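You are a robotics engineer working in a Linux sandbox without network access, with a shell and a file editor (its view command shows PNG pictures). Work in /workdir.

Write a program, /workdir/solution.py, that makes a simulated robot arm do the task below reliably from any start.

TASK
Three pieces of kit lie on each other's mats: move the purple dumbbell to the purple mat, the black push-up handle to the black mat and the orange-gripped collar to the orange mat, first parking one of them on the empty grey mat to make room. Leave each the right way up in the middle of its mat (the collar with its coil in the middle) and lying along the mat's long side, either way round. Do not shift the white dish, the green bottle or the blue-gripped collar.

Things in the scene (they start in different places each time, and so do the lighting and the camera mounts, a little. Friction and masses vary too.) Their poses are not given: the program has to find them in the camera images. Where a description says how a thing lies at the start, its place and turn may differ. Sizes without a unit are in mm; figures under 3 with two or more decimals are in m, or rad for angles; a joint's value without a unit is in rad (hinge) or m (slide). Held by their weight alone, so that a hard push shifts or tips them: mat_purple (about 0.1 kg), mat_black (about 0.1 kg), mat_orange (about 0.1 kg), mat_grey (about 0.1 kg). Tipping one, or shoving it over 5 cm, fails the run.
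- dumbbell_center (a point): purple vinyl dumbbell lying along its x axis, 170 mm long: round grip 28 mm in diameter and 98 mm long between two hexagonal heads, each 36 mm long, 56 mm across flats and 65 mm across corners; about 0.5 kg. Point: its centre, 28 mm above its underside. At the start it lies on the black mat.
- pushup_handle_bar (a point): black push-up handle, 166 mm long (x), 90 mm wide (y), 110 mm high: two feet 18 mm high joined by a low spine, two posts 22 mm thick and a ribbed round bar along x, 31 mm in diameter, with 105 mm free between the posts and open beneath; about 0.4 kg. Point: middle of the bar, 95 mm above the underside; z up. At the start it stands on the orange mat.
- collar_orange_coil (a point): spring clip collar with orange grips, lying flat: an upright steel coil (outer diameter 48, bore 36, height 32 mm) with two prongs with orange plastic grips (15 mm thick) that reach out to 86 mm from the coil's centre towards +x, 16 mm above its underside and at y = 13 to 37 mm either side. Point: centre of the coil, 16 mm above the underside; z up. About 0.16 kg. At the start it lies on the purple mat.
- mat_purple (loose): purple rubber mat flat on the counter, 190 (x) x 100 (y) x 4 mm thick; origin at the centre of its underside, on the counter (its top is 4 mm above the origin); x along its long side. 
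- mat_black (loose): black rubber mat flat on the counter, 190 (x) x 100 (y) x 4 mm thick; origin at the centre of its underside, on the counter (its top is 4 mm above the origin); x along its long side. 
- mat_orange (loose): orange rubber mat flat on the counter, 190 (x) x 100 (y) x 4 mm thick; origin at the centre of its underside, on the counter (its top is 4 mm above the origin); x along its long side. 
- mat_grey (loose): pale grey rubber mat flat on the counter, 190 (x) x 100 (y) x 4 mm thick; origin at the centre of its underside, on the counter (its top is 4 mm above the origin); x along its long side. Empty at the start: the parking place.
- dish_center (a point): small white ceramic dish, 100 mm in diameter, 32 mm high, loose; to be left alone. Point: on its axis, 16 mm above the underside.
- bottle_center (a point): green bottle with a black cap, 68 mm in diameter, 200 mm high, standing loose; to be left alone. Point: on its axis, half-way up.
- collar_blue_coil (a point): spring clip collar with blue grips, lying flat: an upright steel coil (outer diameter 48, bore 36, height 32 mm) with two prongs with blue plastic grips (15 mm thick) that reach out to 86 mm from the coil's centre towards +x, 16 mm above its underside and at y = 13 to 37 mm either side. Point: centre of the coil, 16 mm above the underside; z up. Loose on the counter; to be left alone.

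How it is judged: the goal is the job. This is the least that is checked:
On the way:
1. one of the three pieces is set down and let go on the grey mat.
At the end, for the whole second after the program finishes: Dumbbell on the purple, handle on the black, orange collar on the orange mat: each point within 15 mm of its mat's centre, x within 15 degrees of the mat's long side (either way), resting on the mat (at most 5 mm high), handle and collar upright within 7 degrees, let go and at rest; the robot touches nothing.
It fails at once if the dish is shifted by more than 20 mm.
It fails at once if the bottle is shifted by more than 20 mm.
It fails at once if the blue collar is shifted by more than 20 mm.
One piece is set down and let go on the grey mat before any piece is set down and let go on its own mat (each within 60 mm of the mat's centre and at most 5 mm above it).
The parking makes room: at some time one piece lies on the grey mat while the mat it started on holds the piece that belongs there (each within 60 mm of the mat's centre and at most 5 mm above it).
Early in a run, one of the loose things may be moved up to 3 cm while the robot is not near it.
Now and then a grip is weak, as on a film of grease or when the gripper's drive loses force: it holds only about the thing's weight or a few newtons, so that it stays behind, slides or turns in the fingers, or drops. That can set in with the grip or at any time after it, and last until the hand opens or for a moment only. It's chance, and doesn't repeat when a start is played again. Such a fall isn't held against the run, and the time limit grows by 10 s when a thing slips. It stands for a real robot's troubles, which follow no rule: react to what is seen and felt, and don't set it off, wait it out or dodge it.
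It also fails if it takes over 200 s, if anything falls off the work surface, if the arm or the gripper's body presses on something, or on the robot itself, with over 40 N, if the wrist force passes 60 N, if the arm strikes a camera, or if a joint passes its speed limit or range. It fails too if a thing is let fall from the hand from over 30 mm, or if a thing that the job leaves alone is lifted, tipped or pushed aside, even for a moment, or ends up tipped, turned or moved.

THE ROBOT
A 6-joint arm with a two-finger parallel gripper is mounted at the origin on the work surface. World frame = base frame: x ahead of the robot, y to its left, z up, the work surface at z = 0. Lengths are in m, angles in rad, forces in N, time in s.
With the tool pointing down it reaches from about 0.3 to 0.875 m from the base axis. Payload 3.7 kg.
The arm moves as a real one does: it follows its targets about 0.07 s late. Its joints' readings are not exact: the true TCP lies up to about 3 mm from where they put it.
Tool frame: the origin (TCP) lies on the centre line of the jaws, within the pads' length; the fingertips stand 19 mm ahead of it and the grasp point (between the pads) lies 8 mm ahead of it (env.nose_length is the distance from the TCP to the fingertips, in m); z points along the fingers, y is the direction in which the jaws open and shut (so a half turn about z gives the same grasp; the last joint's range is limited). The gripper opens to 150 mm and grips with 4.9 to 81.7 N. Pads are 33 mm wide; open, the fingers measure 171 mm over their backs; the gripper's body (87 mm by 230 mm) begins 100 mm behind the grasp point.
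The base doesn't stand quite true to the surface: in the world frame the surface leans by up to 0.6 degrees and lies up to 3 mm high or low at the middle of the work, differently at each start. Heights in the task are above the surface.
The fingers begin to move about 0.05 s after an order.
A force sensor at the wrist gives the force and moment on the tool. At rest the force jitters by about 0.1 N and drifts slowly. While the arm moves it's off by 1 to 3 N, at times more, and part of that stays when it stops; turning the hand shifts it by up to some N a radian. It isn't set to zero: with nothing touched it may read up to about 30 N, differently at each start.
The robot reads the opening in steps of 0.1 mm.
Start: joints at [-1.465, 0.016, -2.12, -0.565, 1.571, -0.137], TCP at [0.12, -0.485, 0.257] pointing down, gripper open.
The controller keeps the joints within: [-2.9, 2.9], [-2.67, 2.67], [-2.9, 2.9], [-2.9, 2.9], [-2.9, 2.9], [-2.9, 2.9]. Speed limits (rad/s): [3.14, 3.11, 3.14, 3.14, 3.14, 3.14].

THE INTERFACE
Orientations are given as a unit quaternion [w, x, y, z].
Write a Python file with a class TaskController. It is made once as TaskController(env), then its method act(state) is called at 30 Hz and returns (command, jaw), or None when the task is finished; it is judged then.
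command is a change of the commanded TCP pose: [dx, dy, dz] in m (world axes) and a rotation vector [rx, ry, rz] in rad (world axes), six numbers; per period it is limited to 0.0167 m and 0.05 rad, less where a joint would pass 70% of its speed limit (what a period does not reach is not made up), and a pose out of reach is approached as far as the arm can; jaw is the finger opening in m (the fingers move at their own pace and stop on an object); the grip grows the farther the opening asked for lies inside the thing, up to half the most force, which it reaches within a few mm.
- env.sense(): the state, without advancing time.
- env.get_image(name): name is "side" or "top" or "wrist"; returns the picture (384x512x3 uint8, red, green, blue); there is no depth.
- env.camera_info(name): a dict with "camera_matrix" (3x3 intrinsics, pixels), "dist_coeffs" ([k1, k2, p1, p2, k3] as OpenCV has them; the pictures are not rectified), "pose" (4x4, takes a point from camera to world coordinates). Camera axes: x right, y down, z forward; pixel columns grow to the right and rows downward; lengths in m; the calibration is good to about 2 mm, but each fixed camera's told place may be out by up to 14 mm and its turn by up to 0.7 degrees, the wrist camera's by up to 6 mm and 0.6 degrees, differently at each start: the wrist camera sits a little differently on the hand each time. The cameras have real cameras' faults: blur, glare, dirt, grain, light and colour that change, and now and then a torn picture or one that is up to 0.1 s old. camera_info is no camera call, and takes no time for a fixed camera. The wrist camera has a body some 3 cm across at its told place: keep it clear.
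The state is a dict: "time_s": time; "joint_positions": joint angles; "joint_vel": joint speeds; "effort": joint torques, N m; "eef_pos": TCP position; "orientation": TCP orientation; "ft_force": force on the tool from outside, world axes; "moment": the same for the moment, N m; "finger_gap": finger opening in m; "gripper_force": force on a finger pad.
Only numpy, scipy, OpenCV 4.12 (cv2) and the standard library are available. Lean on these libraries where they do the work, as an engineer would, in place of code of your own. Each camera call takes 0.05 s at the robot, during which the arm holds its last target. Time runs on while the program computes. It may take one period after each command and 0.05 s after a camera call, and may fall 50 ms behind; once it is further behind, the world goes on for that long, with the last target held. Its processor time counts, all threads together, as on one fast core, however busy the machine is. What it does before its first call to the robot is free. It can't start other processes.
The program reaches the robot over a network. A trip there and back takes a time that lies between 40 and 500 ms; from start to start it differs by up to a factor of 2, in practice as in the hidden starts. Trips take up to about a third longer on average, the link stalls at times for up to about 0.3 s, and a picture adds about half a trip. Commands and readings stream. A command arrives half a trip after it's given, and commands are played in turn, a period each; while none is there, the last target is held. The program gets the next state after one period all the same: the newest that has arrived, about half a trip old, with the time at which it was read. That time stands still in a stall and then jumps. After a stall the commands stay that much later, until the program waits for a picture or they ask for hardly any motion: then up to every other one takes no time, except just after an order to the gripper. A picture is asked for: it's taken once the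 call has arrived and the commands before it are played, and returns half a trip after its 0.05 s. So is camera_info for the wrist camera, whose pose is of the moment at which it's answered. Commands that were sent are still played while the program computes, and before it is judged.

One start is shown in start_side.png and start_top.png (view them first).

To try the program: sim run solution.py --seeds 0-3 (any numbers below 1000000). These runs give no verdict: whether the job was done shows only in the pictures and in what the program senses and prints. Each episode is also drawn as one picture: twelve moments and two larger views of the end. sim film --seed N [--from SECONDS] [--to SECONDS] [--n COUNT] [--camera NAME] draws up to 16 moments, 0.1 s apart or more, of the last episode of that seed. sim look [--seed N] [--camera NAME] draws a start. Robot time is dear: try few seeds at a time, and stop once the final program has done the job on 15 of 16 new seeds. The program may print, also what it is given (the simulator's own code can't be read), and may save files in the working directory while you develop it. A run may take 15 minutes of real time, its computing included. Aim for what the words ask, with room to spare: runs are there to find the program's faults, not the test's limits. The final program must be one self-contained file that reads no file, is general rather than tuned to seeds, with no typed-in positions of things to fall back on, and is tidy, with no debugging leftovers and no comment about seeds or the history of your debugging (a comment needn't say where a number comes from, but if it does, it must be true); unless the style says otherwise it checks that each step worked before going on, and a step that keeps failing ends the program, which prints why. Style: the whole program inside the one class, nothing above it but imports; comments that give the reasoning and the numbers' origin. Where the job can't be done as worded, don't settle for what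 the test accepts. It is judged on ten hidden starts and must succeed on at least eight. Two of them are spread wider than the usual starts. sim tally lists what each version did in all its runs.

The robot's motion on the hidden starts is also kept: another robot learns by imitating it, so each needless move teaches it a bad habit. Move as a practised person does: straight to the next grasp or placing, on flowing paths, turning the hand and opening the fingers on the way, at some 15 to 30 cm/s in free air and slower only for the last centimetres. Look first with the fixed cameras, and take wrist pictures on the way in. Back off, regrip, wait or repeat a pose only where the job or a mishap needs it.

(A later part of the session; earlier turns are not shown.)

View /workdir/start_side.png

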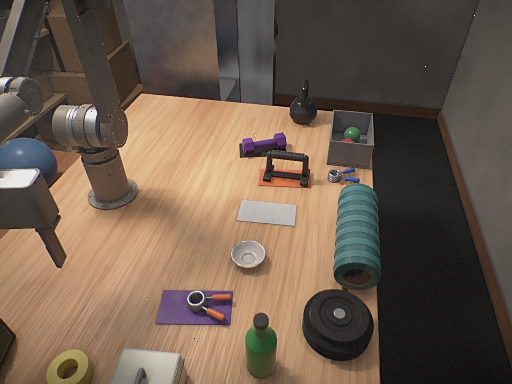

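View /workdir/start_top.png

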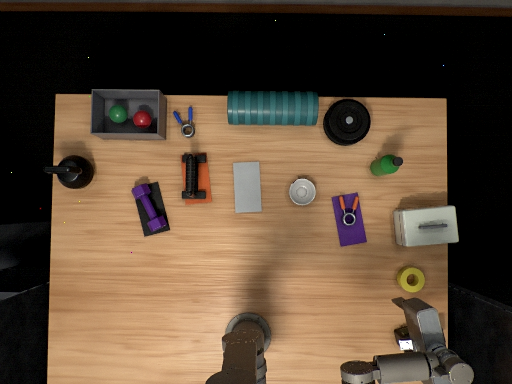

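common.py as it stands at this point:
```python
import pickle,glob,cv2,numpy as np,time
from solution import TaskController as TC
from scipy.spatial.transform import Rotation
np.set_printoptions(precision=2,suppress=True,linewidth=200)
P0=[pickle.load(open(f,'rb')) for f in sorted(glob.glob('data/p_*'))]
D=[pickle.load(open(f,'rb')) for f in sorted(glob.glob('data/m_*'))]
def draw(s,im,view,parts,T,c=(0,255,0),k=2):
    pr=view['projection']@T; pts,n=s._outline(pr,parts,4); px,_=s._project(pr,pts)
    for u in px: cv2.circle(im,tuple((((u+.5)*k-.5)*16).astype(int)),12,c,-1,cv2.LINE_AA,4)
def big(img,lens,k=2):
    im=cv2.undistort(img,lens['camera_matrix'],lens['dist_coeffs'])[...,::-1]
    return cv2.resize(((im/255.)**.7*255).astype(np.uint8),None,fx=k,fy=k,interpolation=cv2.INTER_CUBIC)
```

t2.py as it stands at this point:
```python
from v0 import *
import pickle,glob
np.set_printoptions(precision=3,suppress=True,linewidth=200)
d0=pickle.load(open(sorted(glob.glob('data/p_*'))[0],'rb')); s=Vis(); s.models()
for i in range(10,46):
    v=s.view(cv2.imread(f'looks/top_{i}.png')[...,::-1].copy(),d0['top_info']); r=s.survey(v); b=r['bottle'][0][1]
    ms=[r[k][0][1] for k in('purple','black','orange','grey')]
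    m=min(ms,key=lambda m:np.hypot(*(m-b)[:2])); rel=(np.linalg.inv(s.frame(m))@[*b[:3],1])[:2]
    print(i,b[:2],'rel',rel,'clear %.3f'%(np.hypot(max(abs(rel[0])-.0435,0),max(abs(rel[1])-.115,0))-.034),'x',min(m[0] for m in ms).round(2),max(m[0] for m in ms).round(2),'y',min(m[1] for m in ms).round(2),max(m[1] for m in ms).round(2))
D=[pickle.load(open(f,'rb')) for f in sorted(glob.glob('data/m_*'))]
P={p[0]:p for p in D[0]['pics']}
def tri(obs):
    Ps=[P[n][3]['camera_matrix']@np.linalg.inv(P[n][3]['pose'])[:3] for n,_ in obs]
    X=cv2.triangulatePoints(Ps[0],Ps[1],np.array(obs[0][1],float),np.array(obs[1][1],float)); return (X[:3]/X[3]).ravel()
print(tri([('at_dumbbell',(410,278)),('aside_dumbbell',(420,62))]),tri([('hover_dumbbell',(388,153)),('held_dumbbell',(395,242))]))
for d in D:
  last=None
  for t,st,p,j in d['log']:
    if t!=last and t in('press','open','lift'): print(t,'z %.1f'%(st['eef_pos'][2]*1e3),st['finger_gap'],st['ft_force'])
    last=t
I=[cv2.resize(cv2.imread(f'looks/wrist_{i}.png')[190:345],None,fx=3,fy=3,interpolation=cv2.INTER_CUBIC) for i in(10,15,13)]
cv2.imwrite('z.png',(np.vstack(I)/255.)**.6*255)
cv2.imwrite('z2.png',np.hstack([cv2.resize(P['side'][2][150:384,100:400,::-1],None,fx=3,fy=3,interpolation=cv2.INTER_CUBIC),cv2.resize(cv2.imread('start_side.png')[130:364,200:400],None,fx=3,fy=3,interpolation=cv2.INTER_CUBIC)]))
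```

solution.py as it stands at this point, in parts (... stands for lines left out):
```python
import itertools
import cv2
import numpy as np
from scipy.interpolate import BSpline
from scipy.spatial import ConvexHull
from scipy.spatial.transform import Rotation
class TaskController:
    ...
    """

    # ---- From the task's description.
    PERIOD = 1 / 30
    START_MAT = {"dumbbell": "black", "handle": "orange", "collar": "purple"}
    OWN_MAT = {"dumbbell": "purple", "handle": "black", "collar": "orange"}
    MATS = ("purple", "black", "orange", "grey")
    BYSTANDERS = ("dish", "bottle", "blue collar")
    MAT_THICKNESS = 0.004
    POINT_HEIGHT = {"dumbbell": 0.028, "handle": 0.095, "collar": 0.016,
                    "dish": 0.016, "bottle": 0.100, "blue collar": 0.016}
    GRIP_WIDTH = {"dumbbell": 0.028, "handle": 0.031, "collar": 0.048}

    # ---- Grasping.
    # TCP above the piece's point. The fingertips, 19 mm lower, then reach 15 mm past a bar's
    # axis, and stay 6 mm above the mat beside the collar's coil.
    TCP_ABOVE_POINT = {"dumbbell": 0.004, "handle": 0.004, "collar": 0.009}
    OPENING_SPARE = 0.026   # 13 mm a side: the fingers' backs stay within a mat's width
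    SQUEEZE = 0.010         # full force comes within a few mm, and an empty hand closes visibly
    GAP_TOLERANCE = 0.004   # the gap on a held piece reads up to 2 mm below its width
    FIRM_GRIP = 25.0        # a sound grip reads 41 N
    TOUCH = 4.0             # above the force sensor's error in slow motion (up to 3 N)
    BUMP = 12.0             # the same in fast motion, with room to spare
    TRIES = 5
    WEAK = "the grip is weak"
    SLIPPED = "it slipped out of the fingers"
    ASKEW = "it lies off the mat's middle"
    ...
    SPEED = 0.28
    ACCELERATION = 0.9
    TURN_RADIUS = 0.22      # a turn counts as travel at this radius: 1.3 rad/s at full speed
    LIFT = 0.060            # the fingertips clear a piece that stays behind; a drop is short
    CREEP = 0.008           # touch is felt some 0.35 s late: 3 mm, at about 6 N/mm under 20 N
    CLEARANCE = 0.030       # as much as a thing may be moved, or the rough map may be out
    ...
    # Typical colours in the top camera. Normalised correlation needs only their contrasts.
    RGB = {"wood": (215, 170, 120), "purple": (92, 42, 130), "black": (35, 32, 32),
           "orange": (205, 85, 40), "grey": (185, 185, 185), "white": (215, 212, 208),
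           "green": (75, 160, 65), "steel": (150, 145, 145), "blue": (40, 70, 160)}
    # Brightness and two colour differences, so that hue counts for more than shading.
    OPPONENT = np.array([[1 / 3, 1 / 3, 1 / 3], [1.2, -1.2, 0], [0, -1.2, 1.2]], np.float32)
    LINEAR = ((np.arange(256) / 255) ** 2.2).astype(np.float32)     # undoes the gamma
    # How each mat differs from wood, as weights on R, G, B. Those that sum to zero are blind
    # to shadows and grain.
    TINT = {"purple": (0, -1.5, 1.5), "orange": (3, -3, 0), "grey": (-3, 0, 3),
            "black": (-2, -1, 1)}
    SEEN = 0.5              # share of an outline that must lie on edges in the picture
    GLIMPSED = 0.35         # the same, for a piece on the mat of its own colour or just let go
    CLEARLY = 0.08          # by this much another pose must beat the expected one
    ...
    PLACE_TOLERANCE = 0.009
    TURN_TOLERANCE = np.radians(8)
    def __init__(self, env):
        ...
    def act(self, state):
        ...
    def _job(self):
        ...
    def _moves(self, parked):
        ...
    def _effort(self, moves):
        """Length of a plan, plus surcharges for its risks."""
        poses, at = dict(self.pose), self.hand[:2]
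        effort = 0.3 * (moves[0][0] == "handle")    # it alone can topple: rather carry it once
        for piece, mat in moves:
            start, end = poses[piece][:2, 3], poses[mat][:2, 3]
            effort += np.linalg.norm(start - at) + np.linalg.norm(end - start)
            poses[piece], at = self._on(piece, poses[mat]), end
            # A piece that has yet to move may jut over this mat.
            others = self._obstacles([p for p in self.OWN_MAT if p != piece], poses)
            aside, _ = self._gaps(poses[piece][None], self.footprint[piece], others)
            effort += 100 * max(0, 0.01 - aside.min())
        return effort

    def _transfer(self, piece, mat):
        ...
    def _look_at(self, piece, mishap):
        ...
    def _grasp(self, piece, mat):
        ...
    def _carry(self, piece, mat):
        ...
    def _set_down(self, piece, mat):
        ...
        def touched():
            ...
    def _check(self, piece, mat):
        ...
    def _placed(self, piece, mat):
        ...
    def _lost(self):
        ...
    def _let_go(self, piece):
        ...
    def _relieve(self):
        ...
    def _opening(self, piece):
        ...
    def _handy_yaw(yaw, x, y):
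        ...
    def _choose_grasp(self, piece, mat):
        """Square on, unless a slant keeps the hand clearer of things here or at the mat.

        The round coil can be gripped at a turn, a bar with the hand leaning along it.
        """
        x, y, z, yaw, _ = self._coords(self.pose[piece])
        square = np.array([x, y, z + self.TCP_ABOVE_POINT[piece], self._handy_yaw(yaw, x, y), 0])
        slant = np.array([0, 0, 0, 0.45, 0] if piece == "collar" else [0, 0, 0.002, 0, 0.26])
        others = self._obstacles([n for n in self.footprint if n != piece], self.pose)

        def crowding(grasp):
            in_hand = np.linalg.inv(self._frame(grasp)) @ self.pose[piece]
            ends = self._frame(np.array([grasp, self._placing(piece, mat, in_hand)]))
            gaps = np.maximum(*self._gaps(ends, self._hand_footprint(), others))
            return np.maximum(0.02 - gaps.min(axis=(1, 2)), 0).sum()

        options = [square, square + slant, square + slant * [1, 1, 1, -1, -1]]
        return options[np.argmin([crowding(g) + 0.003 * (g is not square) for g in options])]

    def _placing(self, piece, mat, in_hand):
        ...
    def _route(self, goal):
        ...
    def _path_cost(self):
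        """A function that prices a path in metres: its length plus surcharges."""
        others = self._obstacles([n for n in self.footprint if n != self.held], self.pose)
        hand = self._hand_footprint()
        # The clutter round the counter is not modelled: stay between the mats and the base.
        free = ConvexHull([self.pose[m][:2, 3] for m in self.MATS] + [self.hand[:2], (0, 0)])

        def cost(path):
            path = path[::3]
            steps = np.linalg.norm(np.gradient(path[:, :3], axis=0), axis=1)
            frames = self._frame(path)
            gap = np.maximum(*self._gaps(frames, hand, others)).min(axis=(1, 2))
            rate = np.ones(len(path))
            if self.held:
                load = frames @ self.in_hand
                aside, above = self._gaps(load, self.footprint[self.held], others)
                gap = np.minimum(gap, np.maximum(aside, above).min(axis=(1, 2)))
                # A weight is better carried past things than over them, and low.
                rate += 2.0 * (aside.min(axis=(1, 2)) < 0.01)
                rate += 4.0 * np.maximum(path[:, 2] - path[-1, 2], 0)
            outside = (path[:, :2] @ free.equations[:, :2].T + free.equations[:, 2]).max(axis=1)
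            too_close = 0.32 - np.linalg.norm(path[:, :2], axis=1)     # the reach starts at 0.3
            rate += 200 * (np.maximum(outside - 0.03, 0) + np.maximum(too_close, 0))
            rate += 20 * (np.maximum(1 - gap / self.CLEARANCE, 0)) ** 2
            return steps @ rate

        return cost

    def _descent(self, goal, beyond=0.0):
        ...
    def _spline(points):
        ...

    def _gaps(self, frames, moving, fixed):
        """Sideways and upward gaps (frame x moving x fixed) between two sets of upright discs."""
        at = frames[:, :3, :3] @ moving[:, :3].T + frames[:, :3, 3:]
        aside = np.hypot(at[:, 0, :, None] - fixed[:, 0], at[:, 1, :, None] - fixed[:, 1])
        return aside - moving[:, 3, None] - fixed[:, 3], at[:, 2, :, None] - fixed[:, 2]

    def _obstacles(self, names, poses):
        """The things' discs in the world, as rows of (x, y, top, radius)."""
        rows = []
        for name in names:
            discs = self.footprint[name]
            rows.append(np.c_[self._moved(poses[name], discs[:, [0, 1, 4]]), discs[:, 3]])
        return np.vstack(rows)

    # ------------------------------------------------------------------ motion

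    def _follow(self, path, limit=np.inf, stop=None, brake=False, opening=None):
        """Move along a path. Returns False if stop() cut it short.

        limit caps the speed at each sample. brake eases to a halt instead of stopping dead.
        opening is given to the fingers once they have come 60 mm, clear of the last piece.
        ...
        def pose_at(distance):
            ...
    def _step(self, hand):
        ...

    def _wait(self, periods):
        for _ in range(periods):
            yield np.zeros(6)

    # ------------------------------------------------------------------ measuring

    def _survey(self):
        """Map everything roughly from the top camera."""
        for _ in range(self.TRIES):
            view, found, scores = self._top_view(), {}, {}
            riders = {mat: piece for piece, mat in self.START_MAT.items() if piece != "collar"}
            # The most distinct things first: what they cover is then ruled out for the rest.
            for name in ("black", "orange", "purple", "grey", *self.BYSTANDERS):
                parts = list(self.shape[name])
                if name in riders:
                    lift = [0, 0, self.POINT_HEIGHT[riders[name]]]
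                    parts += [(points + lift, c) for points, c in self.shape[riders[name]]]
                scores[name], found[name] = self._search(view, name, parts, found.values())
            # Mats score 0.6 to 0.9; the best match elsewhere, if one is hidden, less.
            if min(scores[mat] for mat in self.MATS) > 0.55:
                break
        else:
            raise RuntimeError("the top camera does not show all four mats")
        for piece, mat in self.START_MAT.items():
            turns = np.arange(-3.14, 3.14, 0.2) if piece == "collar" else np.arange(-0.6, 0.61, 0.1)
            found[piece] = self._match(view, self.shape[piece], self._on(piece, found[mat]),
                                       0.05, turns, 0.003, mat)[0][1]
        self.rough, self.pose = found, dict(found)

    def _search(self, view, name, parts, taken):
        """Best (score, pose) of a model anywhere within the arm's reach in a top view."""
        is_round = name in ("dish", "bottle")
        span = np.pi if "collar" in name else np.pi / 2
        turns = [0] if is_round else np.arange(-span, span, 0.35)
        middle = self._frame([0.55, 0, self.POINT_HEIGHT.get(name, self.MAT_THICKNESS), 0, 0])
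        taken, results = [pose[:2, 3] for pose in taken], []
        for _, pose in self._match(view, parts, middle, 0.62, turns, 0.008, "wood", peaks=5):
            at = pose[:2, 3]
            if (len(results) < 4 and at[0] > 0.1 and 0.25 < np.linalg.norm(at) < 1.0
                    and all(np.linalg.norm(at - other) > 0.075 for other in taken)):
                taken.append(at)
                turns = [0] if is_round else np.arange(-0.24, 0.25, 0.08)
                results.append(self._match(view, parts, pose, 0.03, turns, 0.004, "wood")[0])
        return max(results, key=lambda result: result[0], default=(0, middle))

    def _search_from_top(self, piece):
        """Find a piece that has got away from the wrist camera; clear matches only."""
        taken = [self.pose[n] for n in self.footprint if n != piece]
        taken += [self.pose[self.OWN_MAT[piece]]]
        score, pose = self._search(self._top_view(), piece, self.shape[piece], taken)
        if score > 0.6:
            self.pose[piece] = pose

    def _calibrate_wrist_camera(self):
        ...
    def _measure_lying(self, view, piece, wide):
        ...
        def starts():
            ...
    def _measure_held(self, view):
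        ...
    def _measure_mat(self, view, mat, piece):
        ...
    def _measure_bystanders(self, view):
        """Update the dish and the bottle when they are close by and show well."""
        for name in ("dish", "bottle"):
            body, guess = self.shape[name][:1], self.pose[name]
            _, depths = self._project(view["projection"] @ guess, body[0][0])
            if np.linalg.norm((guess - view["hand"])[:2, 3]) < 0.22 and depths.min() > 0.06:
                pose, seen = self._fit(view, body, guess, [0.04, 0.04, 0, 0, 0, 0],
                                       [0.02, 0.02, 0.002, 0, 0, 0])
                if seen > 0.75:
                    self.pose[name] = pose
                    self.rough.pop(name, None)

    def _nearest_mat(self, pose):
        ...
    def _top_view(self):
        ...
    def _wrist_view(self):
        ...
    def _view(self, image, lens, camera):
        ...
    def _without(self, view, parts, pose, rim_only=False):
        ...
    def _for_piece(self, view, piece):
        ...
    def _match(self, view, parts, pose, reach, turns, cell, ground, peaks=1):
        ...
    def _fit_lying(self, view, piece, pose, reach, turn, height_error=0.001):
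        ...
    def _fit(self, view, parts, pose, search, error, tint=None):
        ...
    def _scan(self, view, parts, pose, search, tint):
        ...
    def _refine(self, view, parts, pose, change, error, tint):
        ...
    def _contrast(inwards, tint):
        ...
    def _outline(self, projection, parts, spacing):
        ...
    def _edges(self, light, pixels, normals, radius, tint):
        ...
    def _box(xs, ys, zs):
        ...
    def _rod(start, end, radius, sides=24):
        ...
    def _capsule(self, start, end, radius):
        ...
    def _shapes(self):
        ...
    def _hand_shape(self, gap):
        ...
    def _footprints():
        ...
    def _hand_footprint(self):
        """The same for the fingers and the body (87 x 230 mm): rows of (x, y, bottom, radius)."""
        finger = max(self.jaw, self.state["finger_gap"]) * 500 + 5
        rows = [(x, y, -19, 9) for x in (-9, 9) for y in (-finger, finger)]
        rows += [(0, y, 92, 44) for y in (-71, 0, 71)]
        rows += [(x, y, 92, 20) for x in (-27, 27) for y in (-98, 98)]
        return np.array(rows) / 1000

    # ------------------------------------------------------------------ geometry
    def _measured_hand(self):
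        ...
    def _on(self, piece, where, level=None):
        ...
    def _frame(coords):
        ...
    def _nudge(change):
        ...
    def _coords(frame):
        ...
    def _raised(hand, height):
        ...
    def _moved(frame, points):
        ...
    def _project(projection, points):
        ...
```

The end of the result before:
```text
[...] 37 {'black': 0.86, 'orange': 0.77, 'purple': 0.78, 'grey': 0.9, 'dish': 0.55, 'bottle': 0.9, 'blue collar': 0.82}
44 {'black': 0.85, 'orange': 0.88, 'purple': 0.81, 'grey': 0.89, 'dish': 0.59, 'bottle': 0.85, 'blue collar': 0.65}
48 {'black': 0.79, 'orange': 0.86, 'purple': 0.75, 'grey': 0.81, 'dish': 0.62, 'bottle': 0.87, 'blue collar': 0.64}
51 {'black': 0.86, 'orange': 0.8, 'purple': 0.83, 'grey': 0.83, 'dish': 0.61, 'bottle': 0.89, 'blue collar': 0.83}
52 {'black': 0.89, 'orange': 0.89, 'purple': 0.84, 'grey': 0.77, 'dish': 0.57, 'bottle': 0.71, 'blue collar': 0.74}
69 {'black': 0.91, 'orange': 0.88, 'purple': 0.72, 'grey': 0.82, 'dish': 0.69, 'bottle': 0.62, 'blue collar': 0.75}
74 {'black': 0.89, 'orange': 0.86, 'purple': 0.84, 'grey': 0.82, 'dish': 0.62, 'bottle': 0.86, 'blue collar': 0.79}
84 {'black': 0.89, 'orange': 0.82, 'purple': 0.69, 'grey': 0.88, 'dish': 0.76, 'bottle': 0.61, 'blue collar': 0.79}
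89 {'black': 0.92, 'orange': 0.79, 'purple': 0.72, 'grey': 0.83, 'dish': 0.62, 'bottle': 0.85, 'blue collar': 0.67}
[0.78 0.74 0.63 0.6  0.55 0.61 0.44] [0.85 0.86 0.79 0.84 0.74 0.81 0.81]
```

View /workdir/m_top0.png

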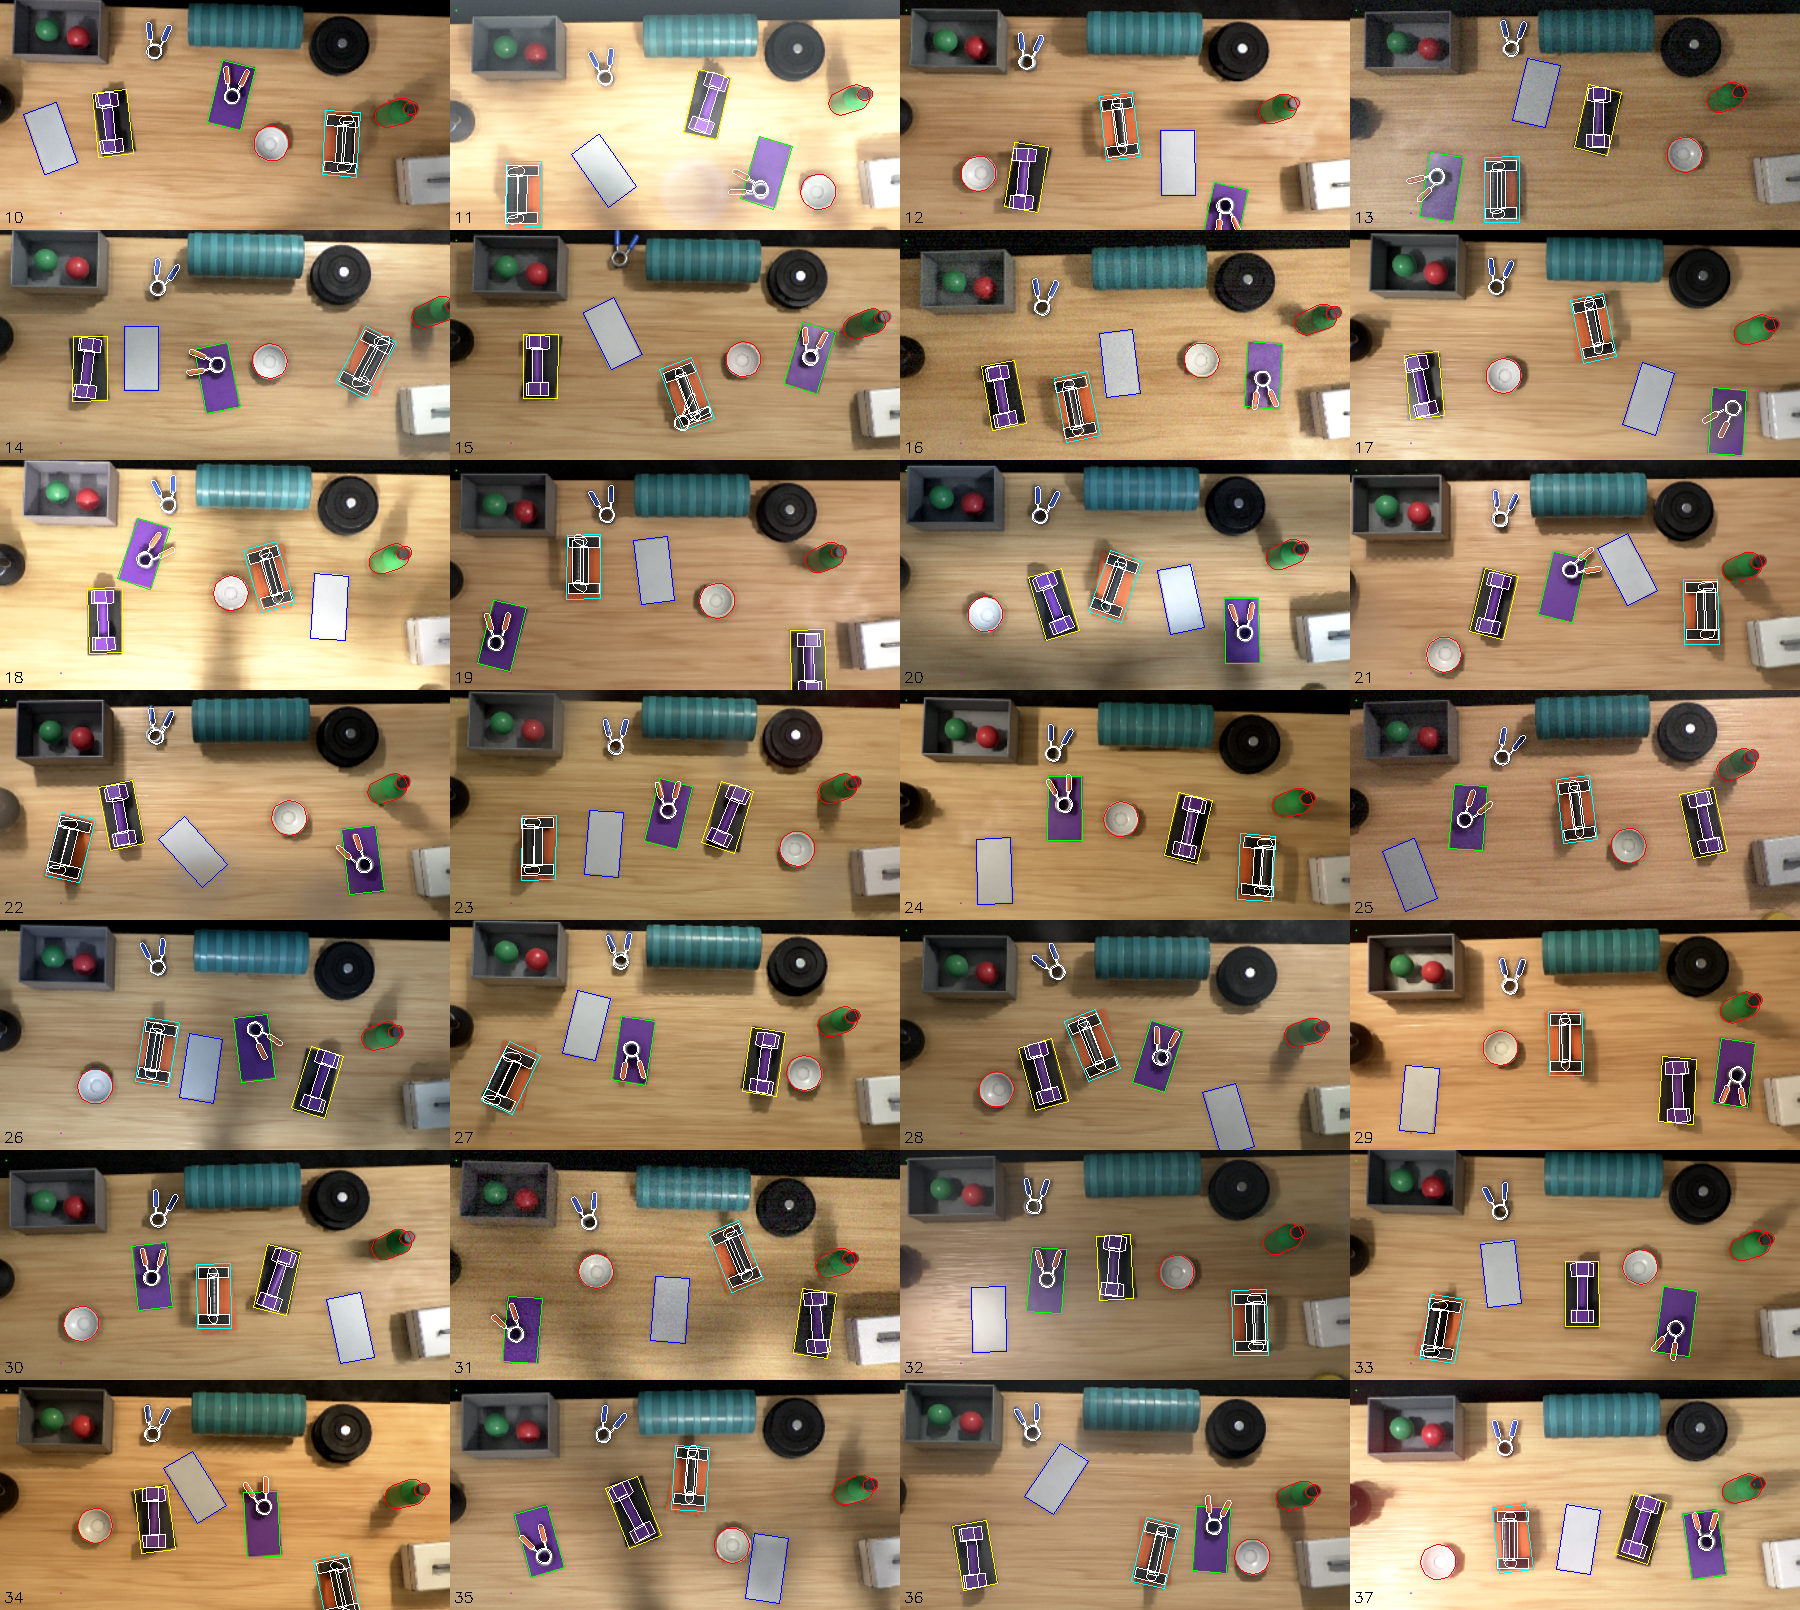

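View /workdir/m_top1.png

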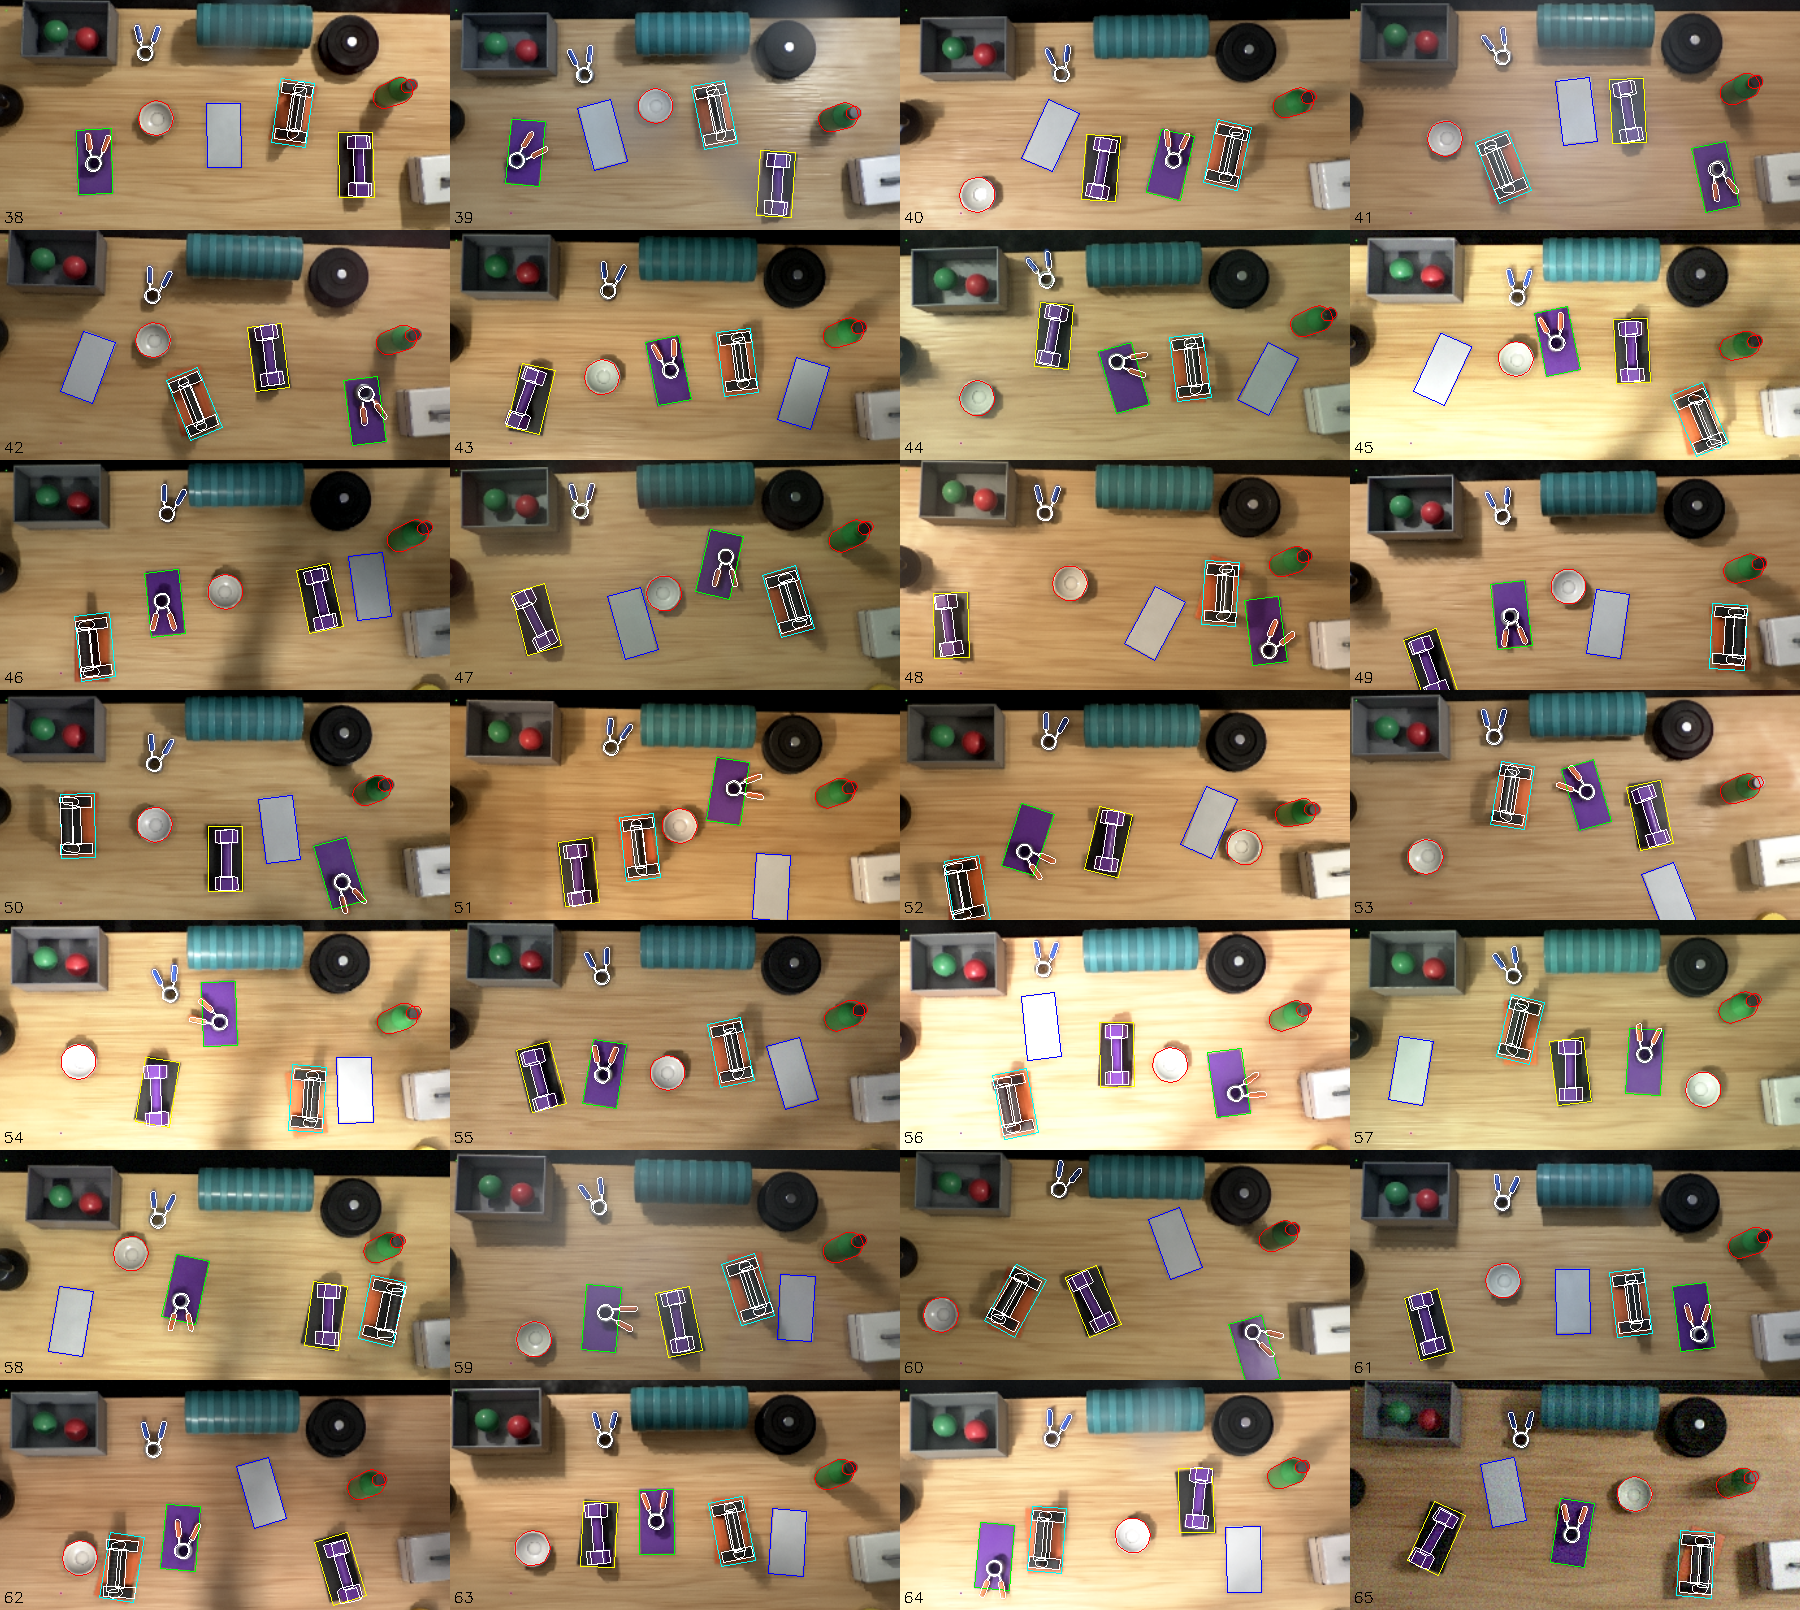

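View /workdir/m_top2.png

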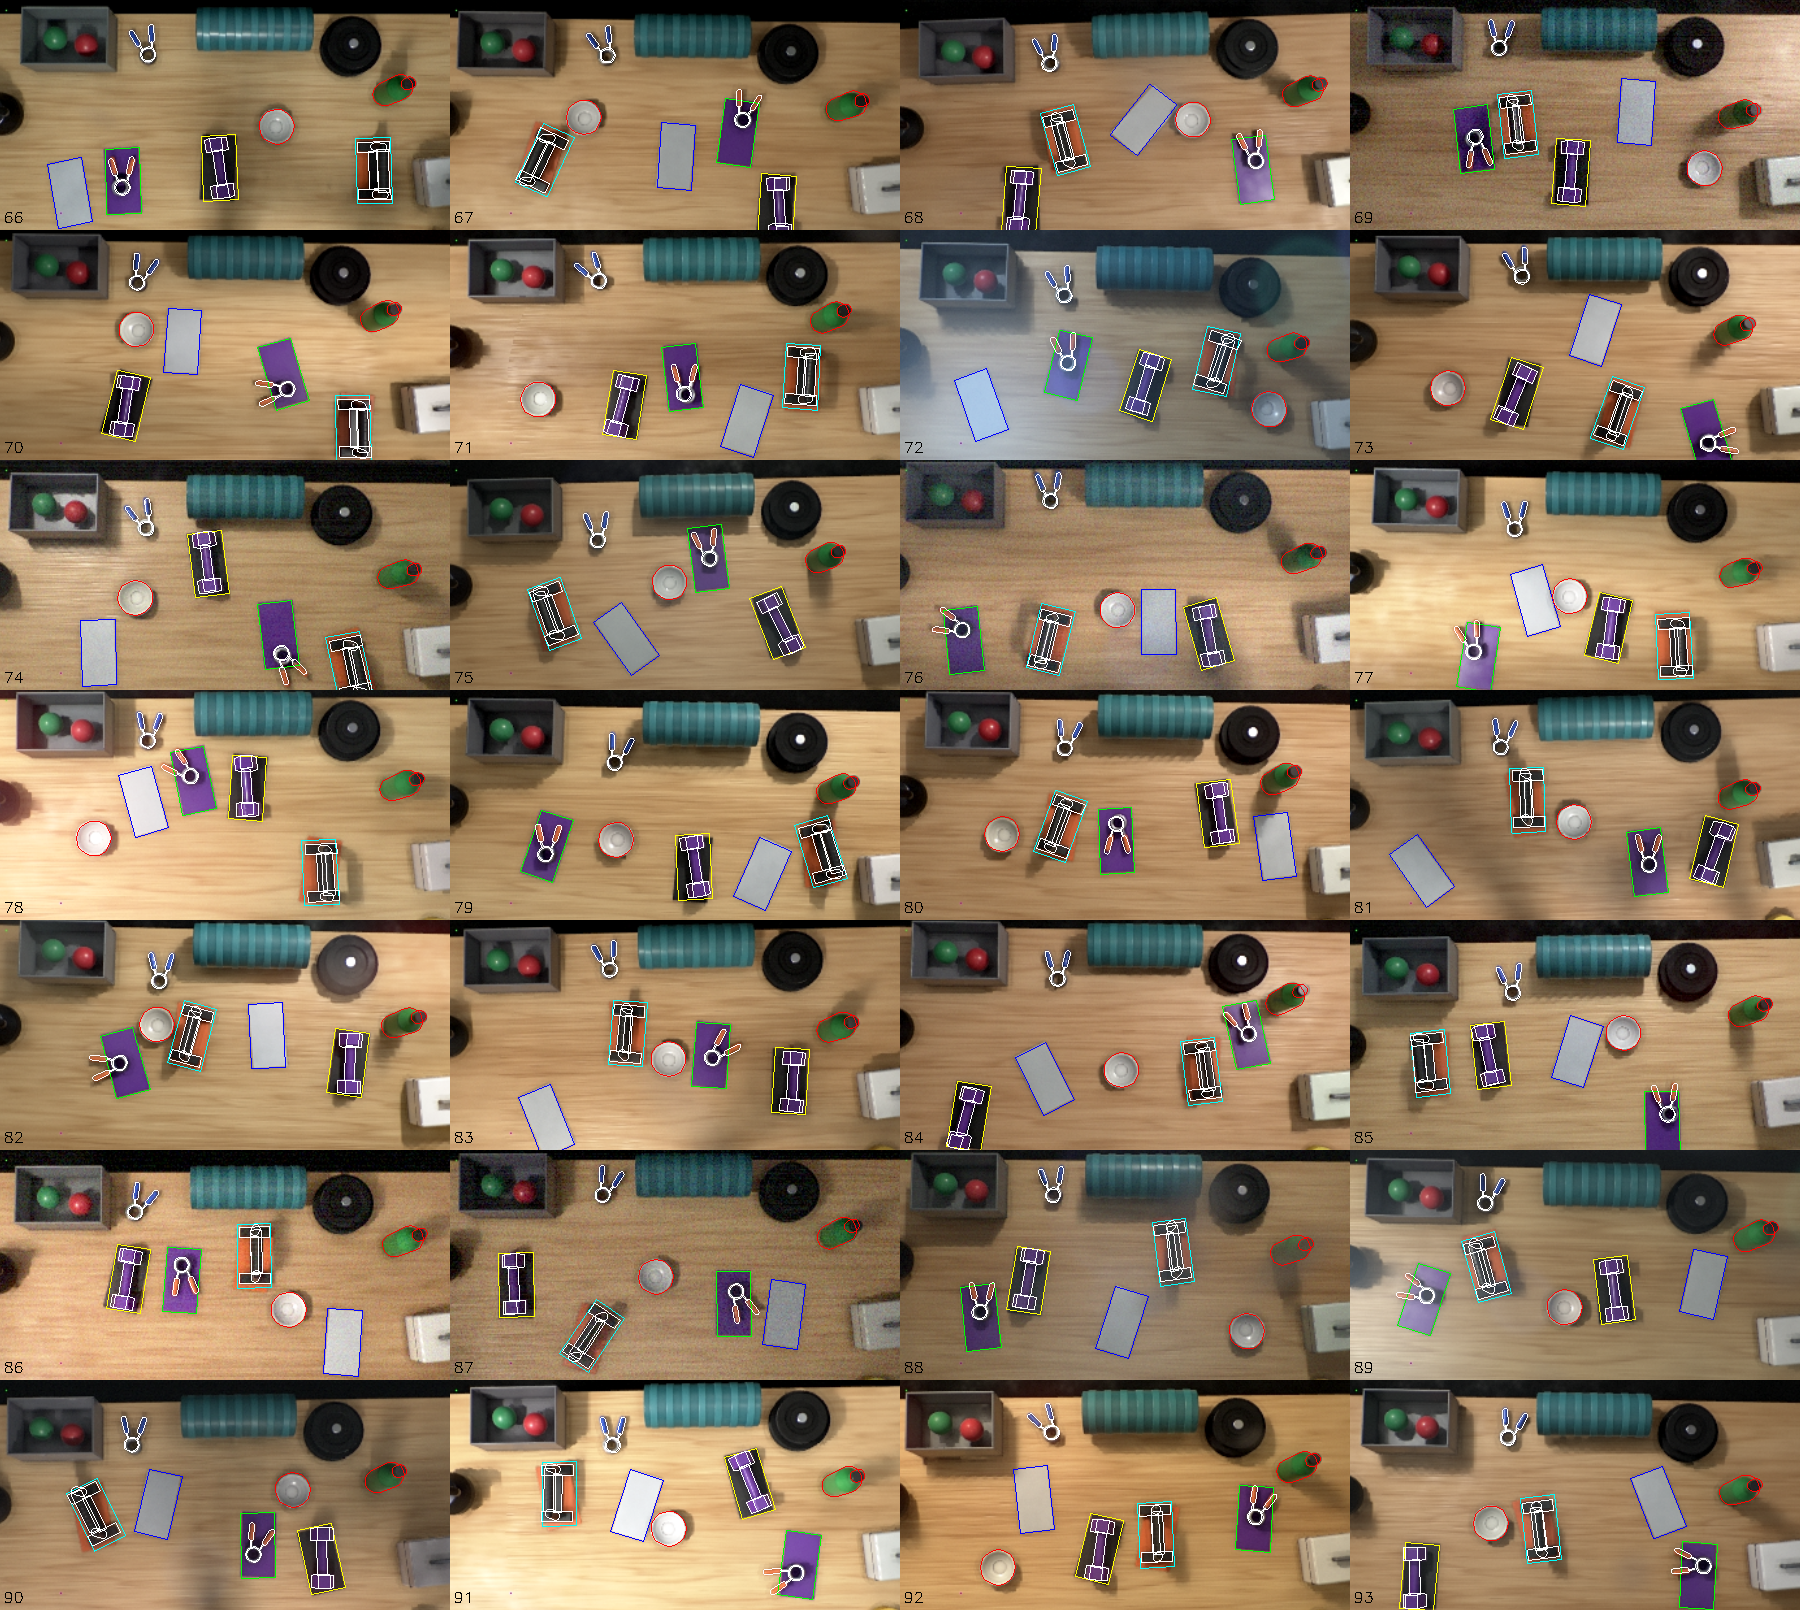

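```bash
cd /workdir; python3 - <<'E'
s=open('solution.py').read()
def rep(a,b,n=1):
    global s
    assert s.count(a)==n,(a,s.count(a)); s=s.replace(a,b)
def between(a,b,new):
    global s
    i=s.index(a); j=s.index(b,i); s=s[:i]+new+s[j:]
between("    def _survey(","    def _search(",'''    def _survey(self):
        """Map everything roughly from the top camera."""
        riders = {mat: piece for piece, mat in self.START_MAT.items() if piece != "collar"}
        for _ in range(self.TRIES):
            view, found = self._top_view(), {}
            # The most distinct things first: what they cover is then ruled out for the rest.
            for name in ("black", "orange", "purple", "grey", "dish", "bottle", "blue collar"):
                parts = list(self.shape[name])
                if name in riders:      # these two pieces cover most of their mats
                    lift = [0, 0, self.POINT_HEIGHT[riders[name]]]
                    parts += [(points + lift, c) for points, c in self.shape[riders[name]]]
                score, pose = self._search(view, name, parts, found.values())
                if score > self.MATCHED:
                    found[name] = pose
            # The blue collar may be missed where it juts over the counter's edge, out of the way.
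            missing = [name for name in (*self.MATS, "dish", "bottle") if name not in found]
            if not missing:
                break
        if set(missing) & set(self.MATS):
            raise RuntimeError(f"the top camera does not show: {', '.join(missing)}")
        for piece, mat in self.START_MAT.items():
            turns = np.arange(-3.14, 3.14, 0.2) if piece == "collar" else np.arange(-0.6, 0.61, 0.1)
            found[piece] = self._match(view, self.shape[piece], self._on(piece, found[mat]),
                                       0.07, turns, 0.003, mat)[0][1]
        self.rough, self.pose = found, dict(found)

''')
rep('''    BYSTANDERS = ("dish", "bottle", "blue collar")
''','')
rep('''    # How each mat differs''','''    MATCHED = 0.48          # things correlate with their models at 0.55 to 0.9
    # How each mat differs''')
rep("self._obstacles([n for n in self.footprint if n != piece], self.pose)","self._obstacles(self.pose, but=piece)")
rep("self._obstacles([n for n in self.footprint if n != self.held], self.pose)","self._obstacles(self.pose, but=self.held)")
rep('''            others = self._obstacles([p for p in self.OWN_MAT if p != piece], poses)
''','''            others = self._obstacles({p: poses[p] for p in self.OWN_MAT}, but=piece)
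''')
between("    def _obstacles(","    # ------------------------------------------------------------------ motion",'''    def _obstacles(self, poses, but):
        """The discs of all things but one, as rows of (x, y, top, radius) in the world."""
        return np.vstack([np.c_[self._moved(poses[name], discs[:, [0, 1, 4]]), discs[:, 3]]
                          for name, discs in self.footprint.items()
                          if name in poses and name != but])

''')
rep('''        taken = [self.pose[n] for n in self.footprint if n != piece]
        taken += [self.pose[self.OWN_MAT[piece]]]
''','''        taken = [pose for name, pose in self.pose.items()
                 if name == self.OWN_MAT[piece] or name not in (piece, *self.MATS)]
''')
rep('''        for name in ("dish", "bottle"):
            body,''','''        for name in sorted({"dish", "bottle"} & set(self.pose)):
            body,''')
rep('''        return np.array(rows) / 1000

    # ---''','''        rows += [(76, -18, 165, 25)]    # the wrist camera
        return np.array(rows) / 1000

    # ---''')
open('solution.py','w').write(s)
E
cat > t_plan.py <<'E'
from common import *
import os
class Env:
    def get_image(e,n): return e.im
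    def camera_info(e,n): return P0[0]['top_info']
s=TC(Env())
if not os.path.exists('maps.pkl'):
    M={}
    for i in range(10,94):
        s.env.im=cv2.imread(f'looks/top_{i}.png')[...,::-1].copy(); s._survey(); M[i]=dict(s.pose)
    pickle.dump(M,open('maps.pkl','wb'))
M=pickle.load(open('maps.pkl','rb')); over=[];Ls=[];T=[]
for i,m in M.items():
    s.pose=dict(m); s.state=dict(P0[0]['st']); s.hand=s._coords(s._measured_hand()); s.jaw=.15; s.held=None; notes=[]; L=0; ov=0
    def go(path,tag,skip=None):
        global L,ov
        fr=s._frame(path); L+=np.linalg.norm(np.diff(path[:,:3],axis=0),axis=1).sum(); steps=np.linalg.norm(np.gradient(path[:,:3],axis=0),axis=1)
        for n in s.footprint:
            if n==s.held or n==skip or n not in s.pose: continue
            o=s._obstacles({n:s.pose[n]},None); g=np.maximum(*s._gaps(fr,s._hand_footprint(),o)).min()
            if g<(.025 if n=='bottle' else .008): notes.append(f'{tag} hand-{n} {g*1e3:.0f}')
            if s.held:
                a,b=s._gaps(fr@s.in_hand,s.footprint[s.held],o); g=np.maximum(a,b).min(); ov+=steps@(a.min(axis=(1,2))<0)
                if g<(.02 if n=='bottle' else .008) and tag[0]=='c': notes.append(f'{tag} {s.held}-{n} {g*1e3:.0f}')
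        if np.hypot(path[:,0],path[:,1]).min()<.29: notes.append(f'{tag} r {np.hypot(path[:,0],path[:,1]).min():.2f}')
        s.hand=path[-1]
    last=None
    for p,mat in min(map(s._moves,s.OWN_MAT),key=s._effort):
        x,y,z,yaw,_=s._coords(s.pose[p]); yaw=s._handy_yaw(yaw,x,y); t=time.time()
        path=s._route(np.array([x-.035*np.cos(yaw),y-.035*np.sin(yaw),z+.09,yaw,0])); T.append(time.time()-t); go(path,'look',last); s.jaw=s.state['finger_gap']=s._opening(p)
        g=s._choose_grasp(p,mat)
        if abs(g[3]-yaw)>.1 or g[4]: notes.append('slant '+p)
        go(s._descent(g),'grasp',p); s.held=p; s.in_hand=np.linalg.inv(s._frame(g))@s.pose[p]; s.jaw=s.state['finger_gap']=s.GRIP_WIDTH[p]
        h=s._raised(s._placing(p,mat,s.in_hand),s.LIFT); h[:2]-=.015*np.array([np.cos(h[3]),np.sin(h[3])]); t=time.time(); path=s._route(h); T.append(time.time()-t); go(path,'carry')
        go(s._descent(s._placing(p,mat,s.in_hand)),'down'); s.pose[p]=s._frame(s.hand)@s.in_hand; s.held=None; last=p; s.jaw=s.state['finger_gap']=s._opening(p)
    over.append(ov); Ls.append(L)
    if notes: print(i,'; '.join(notes))
print('over',np.mean(over),'len',np.mean(Ls),'plan t',np.mean(T))
E
python3 t_plan.py
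```

```text
10 down hand-bottle 17
14 grasp hand-handle 6; carry hand-handle 6
16 slant collar
20 slant dumbbell
29 slant collar; slant dumbbell
34 grasp hand-handle 6; carry hand-handle 6
36 slant collar
40 grasp hand-handle 6; carry hand-handle 6; slant dumbbell; slant collar
41 grasp hand-handle 6; carry hand-handle 6
46 grasp hand-handle 6; carry hand-handle 6
48 slant dumbbell
50 slant collar
57 slant collar
62 slant collar
63 slant dumbbell
64 slant collar
66 slant dumbbell
78 slant collar; slant dumbbell
80 slant collar
82 look hand-dish 3
84 look hand-bottle 20; slant collar; grasp hand-handle 6; grasp hand-bottle 11; carry hand-handle 6; carry hand-bottle 11; slant dumbbell; down hand-handle 5; down hand-bottle 17; look hand-handle 5; look hand-bottle 17
86 slant collar; slant dumbbell
87 slant collar
88 slant collar; slant dumbbell
91 slant collar; slant collar
92 slant collar
over 0.2363996677617998 len 4.53609917749545 plan t 0.013490278806005205
```

```bash
cd /workdir; python3 - <<'E'
s=open('solution.py').read()
def rep(a,b,n=1):
    global s
    assert s.count(a)==n,(a,s.count(a)); s=s.replace(a,b)
rep('''            gaps = np.maximum(*self._gaps(ends, self._hand_footprint(), others))
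''','''            aside, above = self._gaps(ends, self._hand_footprint(), others)
            gaps = np.maximum(aside, 4 * above)     # heights are known better than places
''')
rep("OPENING_SPARE = 0.026   # 13 mm a side","OPENING_SPARE = 0.022   # 11 mm a side")
open('solution.py','w').write(s)
E
python3 t_plan.py
cat > droptail.py <<'E'

Dev = TaskController
class TaskController(Dev):
    dropped = (); n = 0; hold = 0
    def act(s, st):
        r = Dev.act(s, st)
        if r is None: return r
        s.n = s.n + 1 if s.tag == 'carry' else 0
        if s.held and s.held not in s.dropped and s.n > 20 and np.linalg.norm(s.hand[:2]-s.pose[s.args[1]][:2,3]) < {'handle':.2,'collar':.15,'dumbbell':.1}[s.held]:
            s.dropped += (s.held,); s.hold = 5; print('INDUCED', s.held, st['time_s'])
        if s.hold: s.hold -= 1; return r[0], r[1] + .014
        return r
E
cat solution.py devtail.py droptail.py > drop.py; sim run drop.py --seeds 5
```

```text
10 down hand-bottle 17
14 grasp hand-handle 6; carry hand-handle 6
34 grasp hand-handle 6; carry hand-handle 6
36 grasp hand-handle 7; carry hand-handle 7
40 grasp hand-handle 6; carry hand-handle 6
41 grasp hand-handle 6; carry hand-handle 6
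46 grasp hand-handle 6; carry hand-handle 6
64 grasp hand-handle 6; carry hand-handle 6
80 grasp hand-handle 6; carry hand-handle 6
82 look hand-dish 5
84 look hand-bottle 20; slant collar; grasp hand-handle 6; grasp hand-bottle 11; carry hand-handle 6; carry hand-bottle 11; slant dumbbell; down hand-handle 5; down hand-bottle 17; look hand-handle 5; look hand-bottle 17
86 grasp hand-handle 6; carry hand-handle 6
88 grasp hand-handle 6; carry hand-handle 6
92 down hand-handle 6
over 0.23518245302749705 len 4.533352634466245 plan t 0.015258040811334337
seed 5: ran (51.98 s, 2.42 s of it while the program computed)
  peaks (forces smoothed over 0.04 s; joint_speed as a share of its limit): {'wrist_N': 27.54, 'joint_speed': 0.4}
  printed:
    4.4 look handle [467.3 -425.7 92.5 | -23.0 -0.0] moved [2.9 -2.7 -6.5 | 2.3 -0.0] : hand 0.84 oran 1.00 hand 0.85 bott 0.43
    INDUCED handle 7.9417
       8.8 held [-0.0 0.0 -4.0 | -0.0 -0.0] -> [-0.0 0.0 -4.0 | -0.0 -0.0] mat moved [0.0 0.0 0.0 | -0.0 -0.0] : hand 0.84 oran 1.00 hand 0.85 bott 0.43
    handle to the grey mat: it slipped out of the fingers
    10.5 look handle [426.0 -59.9 89.9 | -11.2 0.0] moved [6.1 -41.5 -2.9 | -9.5 0.0] : hand 0.36 hand 0.69 hand 0.69 hand 0.36 hand 0.56 grey 0.17 hand 0.66 dish 1.00
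       14.6 held [0.0 0.0 -4.0 | 0.0 0.0] -> [-0.3 0.2 -4.0 | -0.2 -0.0] mat moved [-31.5 63.7 0.9 | -1.0 0.0] : hand 0.77 hand 0.85 grey 1.00 dish 0.77
       18.0 on grey [-0.0 0.8 94.9 | 0.3 -0.0] touch 1.0 peak 22 : grey 1.00 hand 0.75 hand 0.75
    20.3 look collar [548.2 298.5 20.0 | 4.4 -0.0] moved [23.4 -8.5 5.3 | -0.7 -0.0] : coll 0.83 purp 1.00 coll 0.81
    INDUCED collar 24.65
       25.4 held [0.0 -0.0 -9.0 | 0.0 -0.0] -> [0.0 -0.0 -9.0 | 0.0 -0.0] mat moved [0.0 0.0 0.0 | 0.0 -0.0] : coll 0.83 purp 1.00 coll 0.81
    collar to the orange mat: it slipped out of the fingers
    31.1 look collar [469.7 -316.0 9.1 | 15.0 0.0] moved [-24.1 22.2 -4.7 | 22.3 0.0] : coll 0.24 coll 0.24 coll 0.35 oran 1.00 coll 0.40
    collar to the orange mat: the fingers did not close on it
    36.1 look collar [482.1 -317.6 8.1 | 24.0 -0.0] moved [11.6 -4.8 -1.0 | 9.0 -0.0] : coll 0.36 coll 0.33 coll 0.32 oran 1.00 coll 0.33
    collar to the orange mat: the fingers did not close on it
    42.1 look collar [483.7 -319.1 7.9 | 11.6 0.0] moved [0.9 -1.9 -0.2 | -12.4 0.0] : coll 0.33 coll 0.33 coll 0.36 oran 1.00 coll 0.36
    collar to the orange mat: the fingers did not close on it
    47.2 look collar [493.0 -330.6 7.8 | 8.1 -0.0] moved [6.8 -13.2 -0.0 | -3.5 -0.0] : coll 0.48 coll 0.31 coll 0.41 oran 1.00 coll 0.45
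    collar to the orange mat: the fingers did not close on it
    Stopped: the collar is not on the orange mat after 5 tries
    data/r_1799225791209.pkl
seed 5 drawn, picture: /workdir/pics/film_10_5.png
1 run
```

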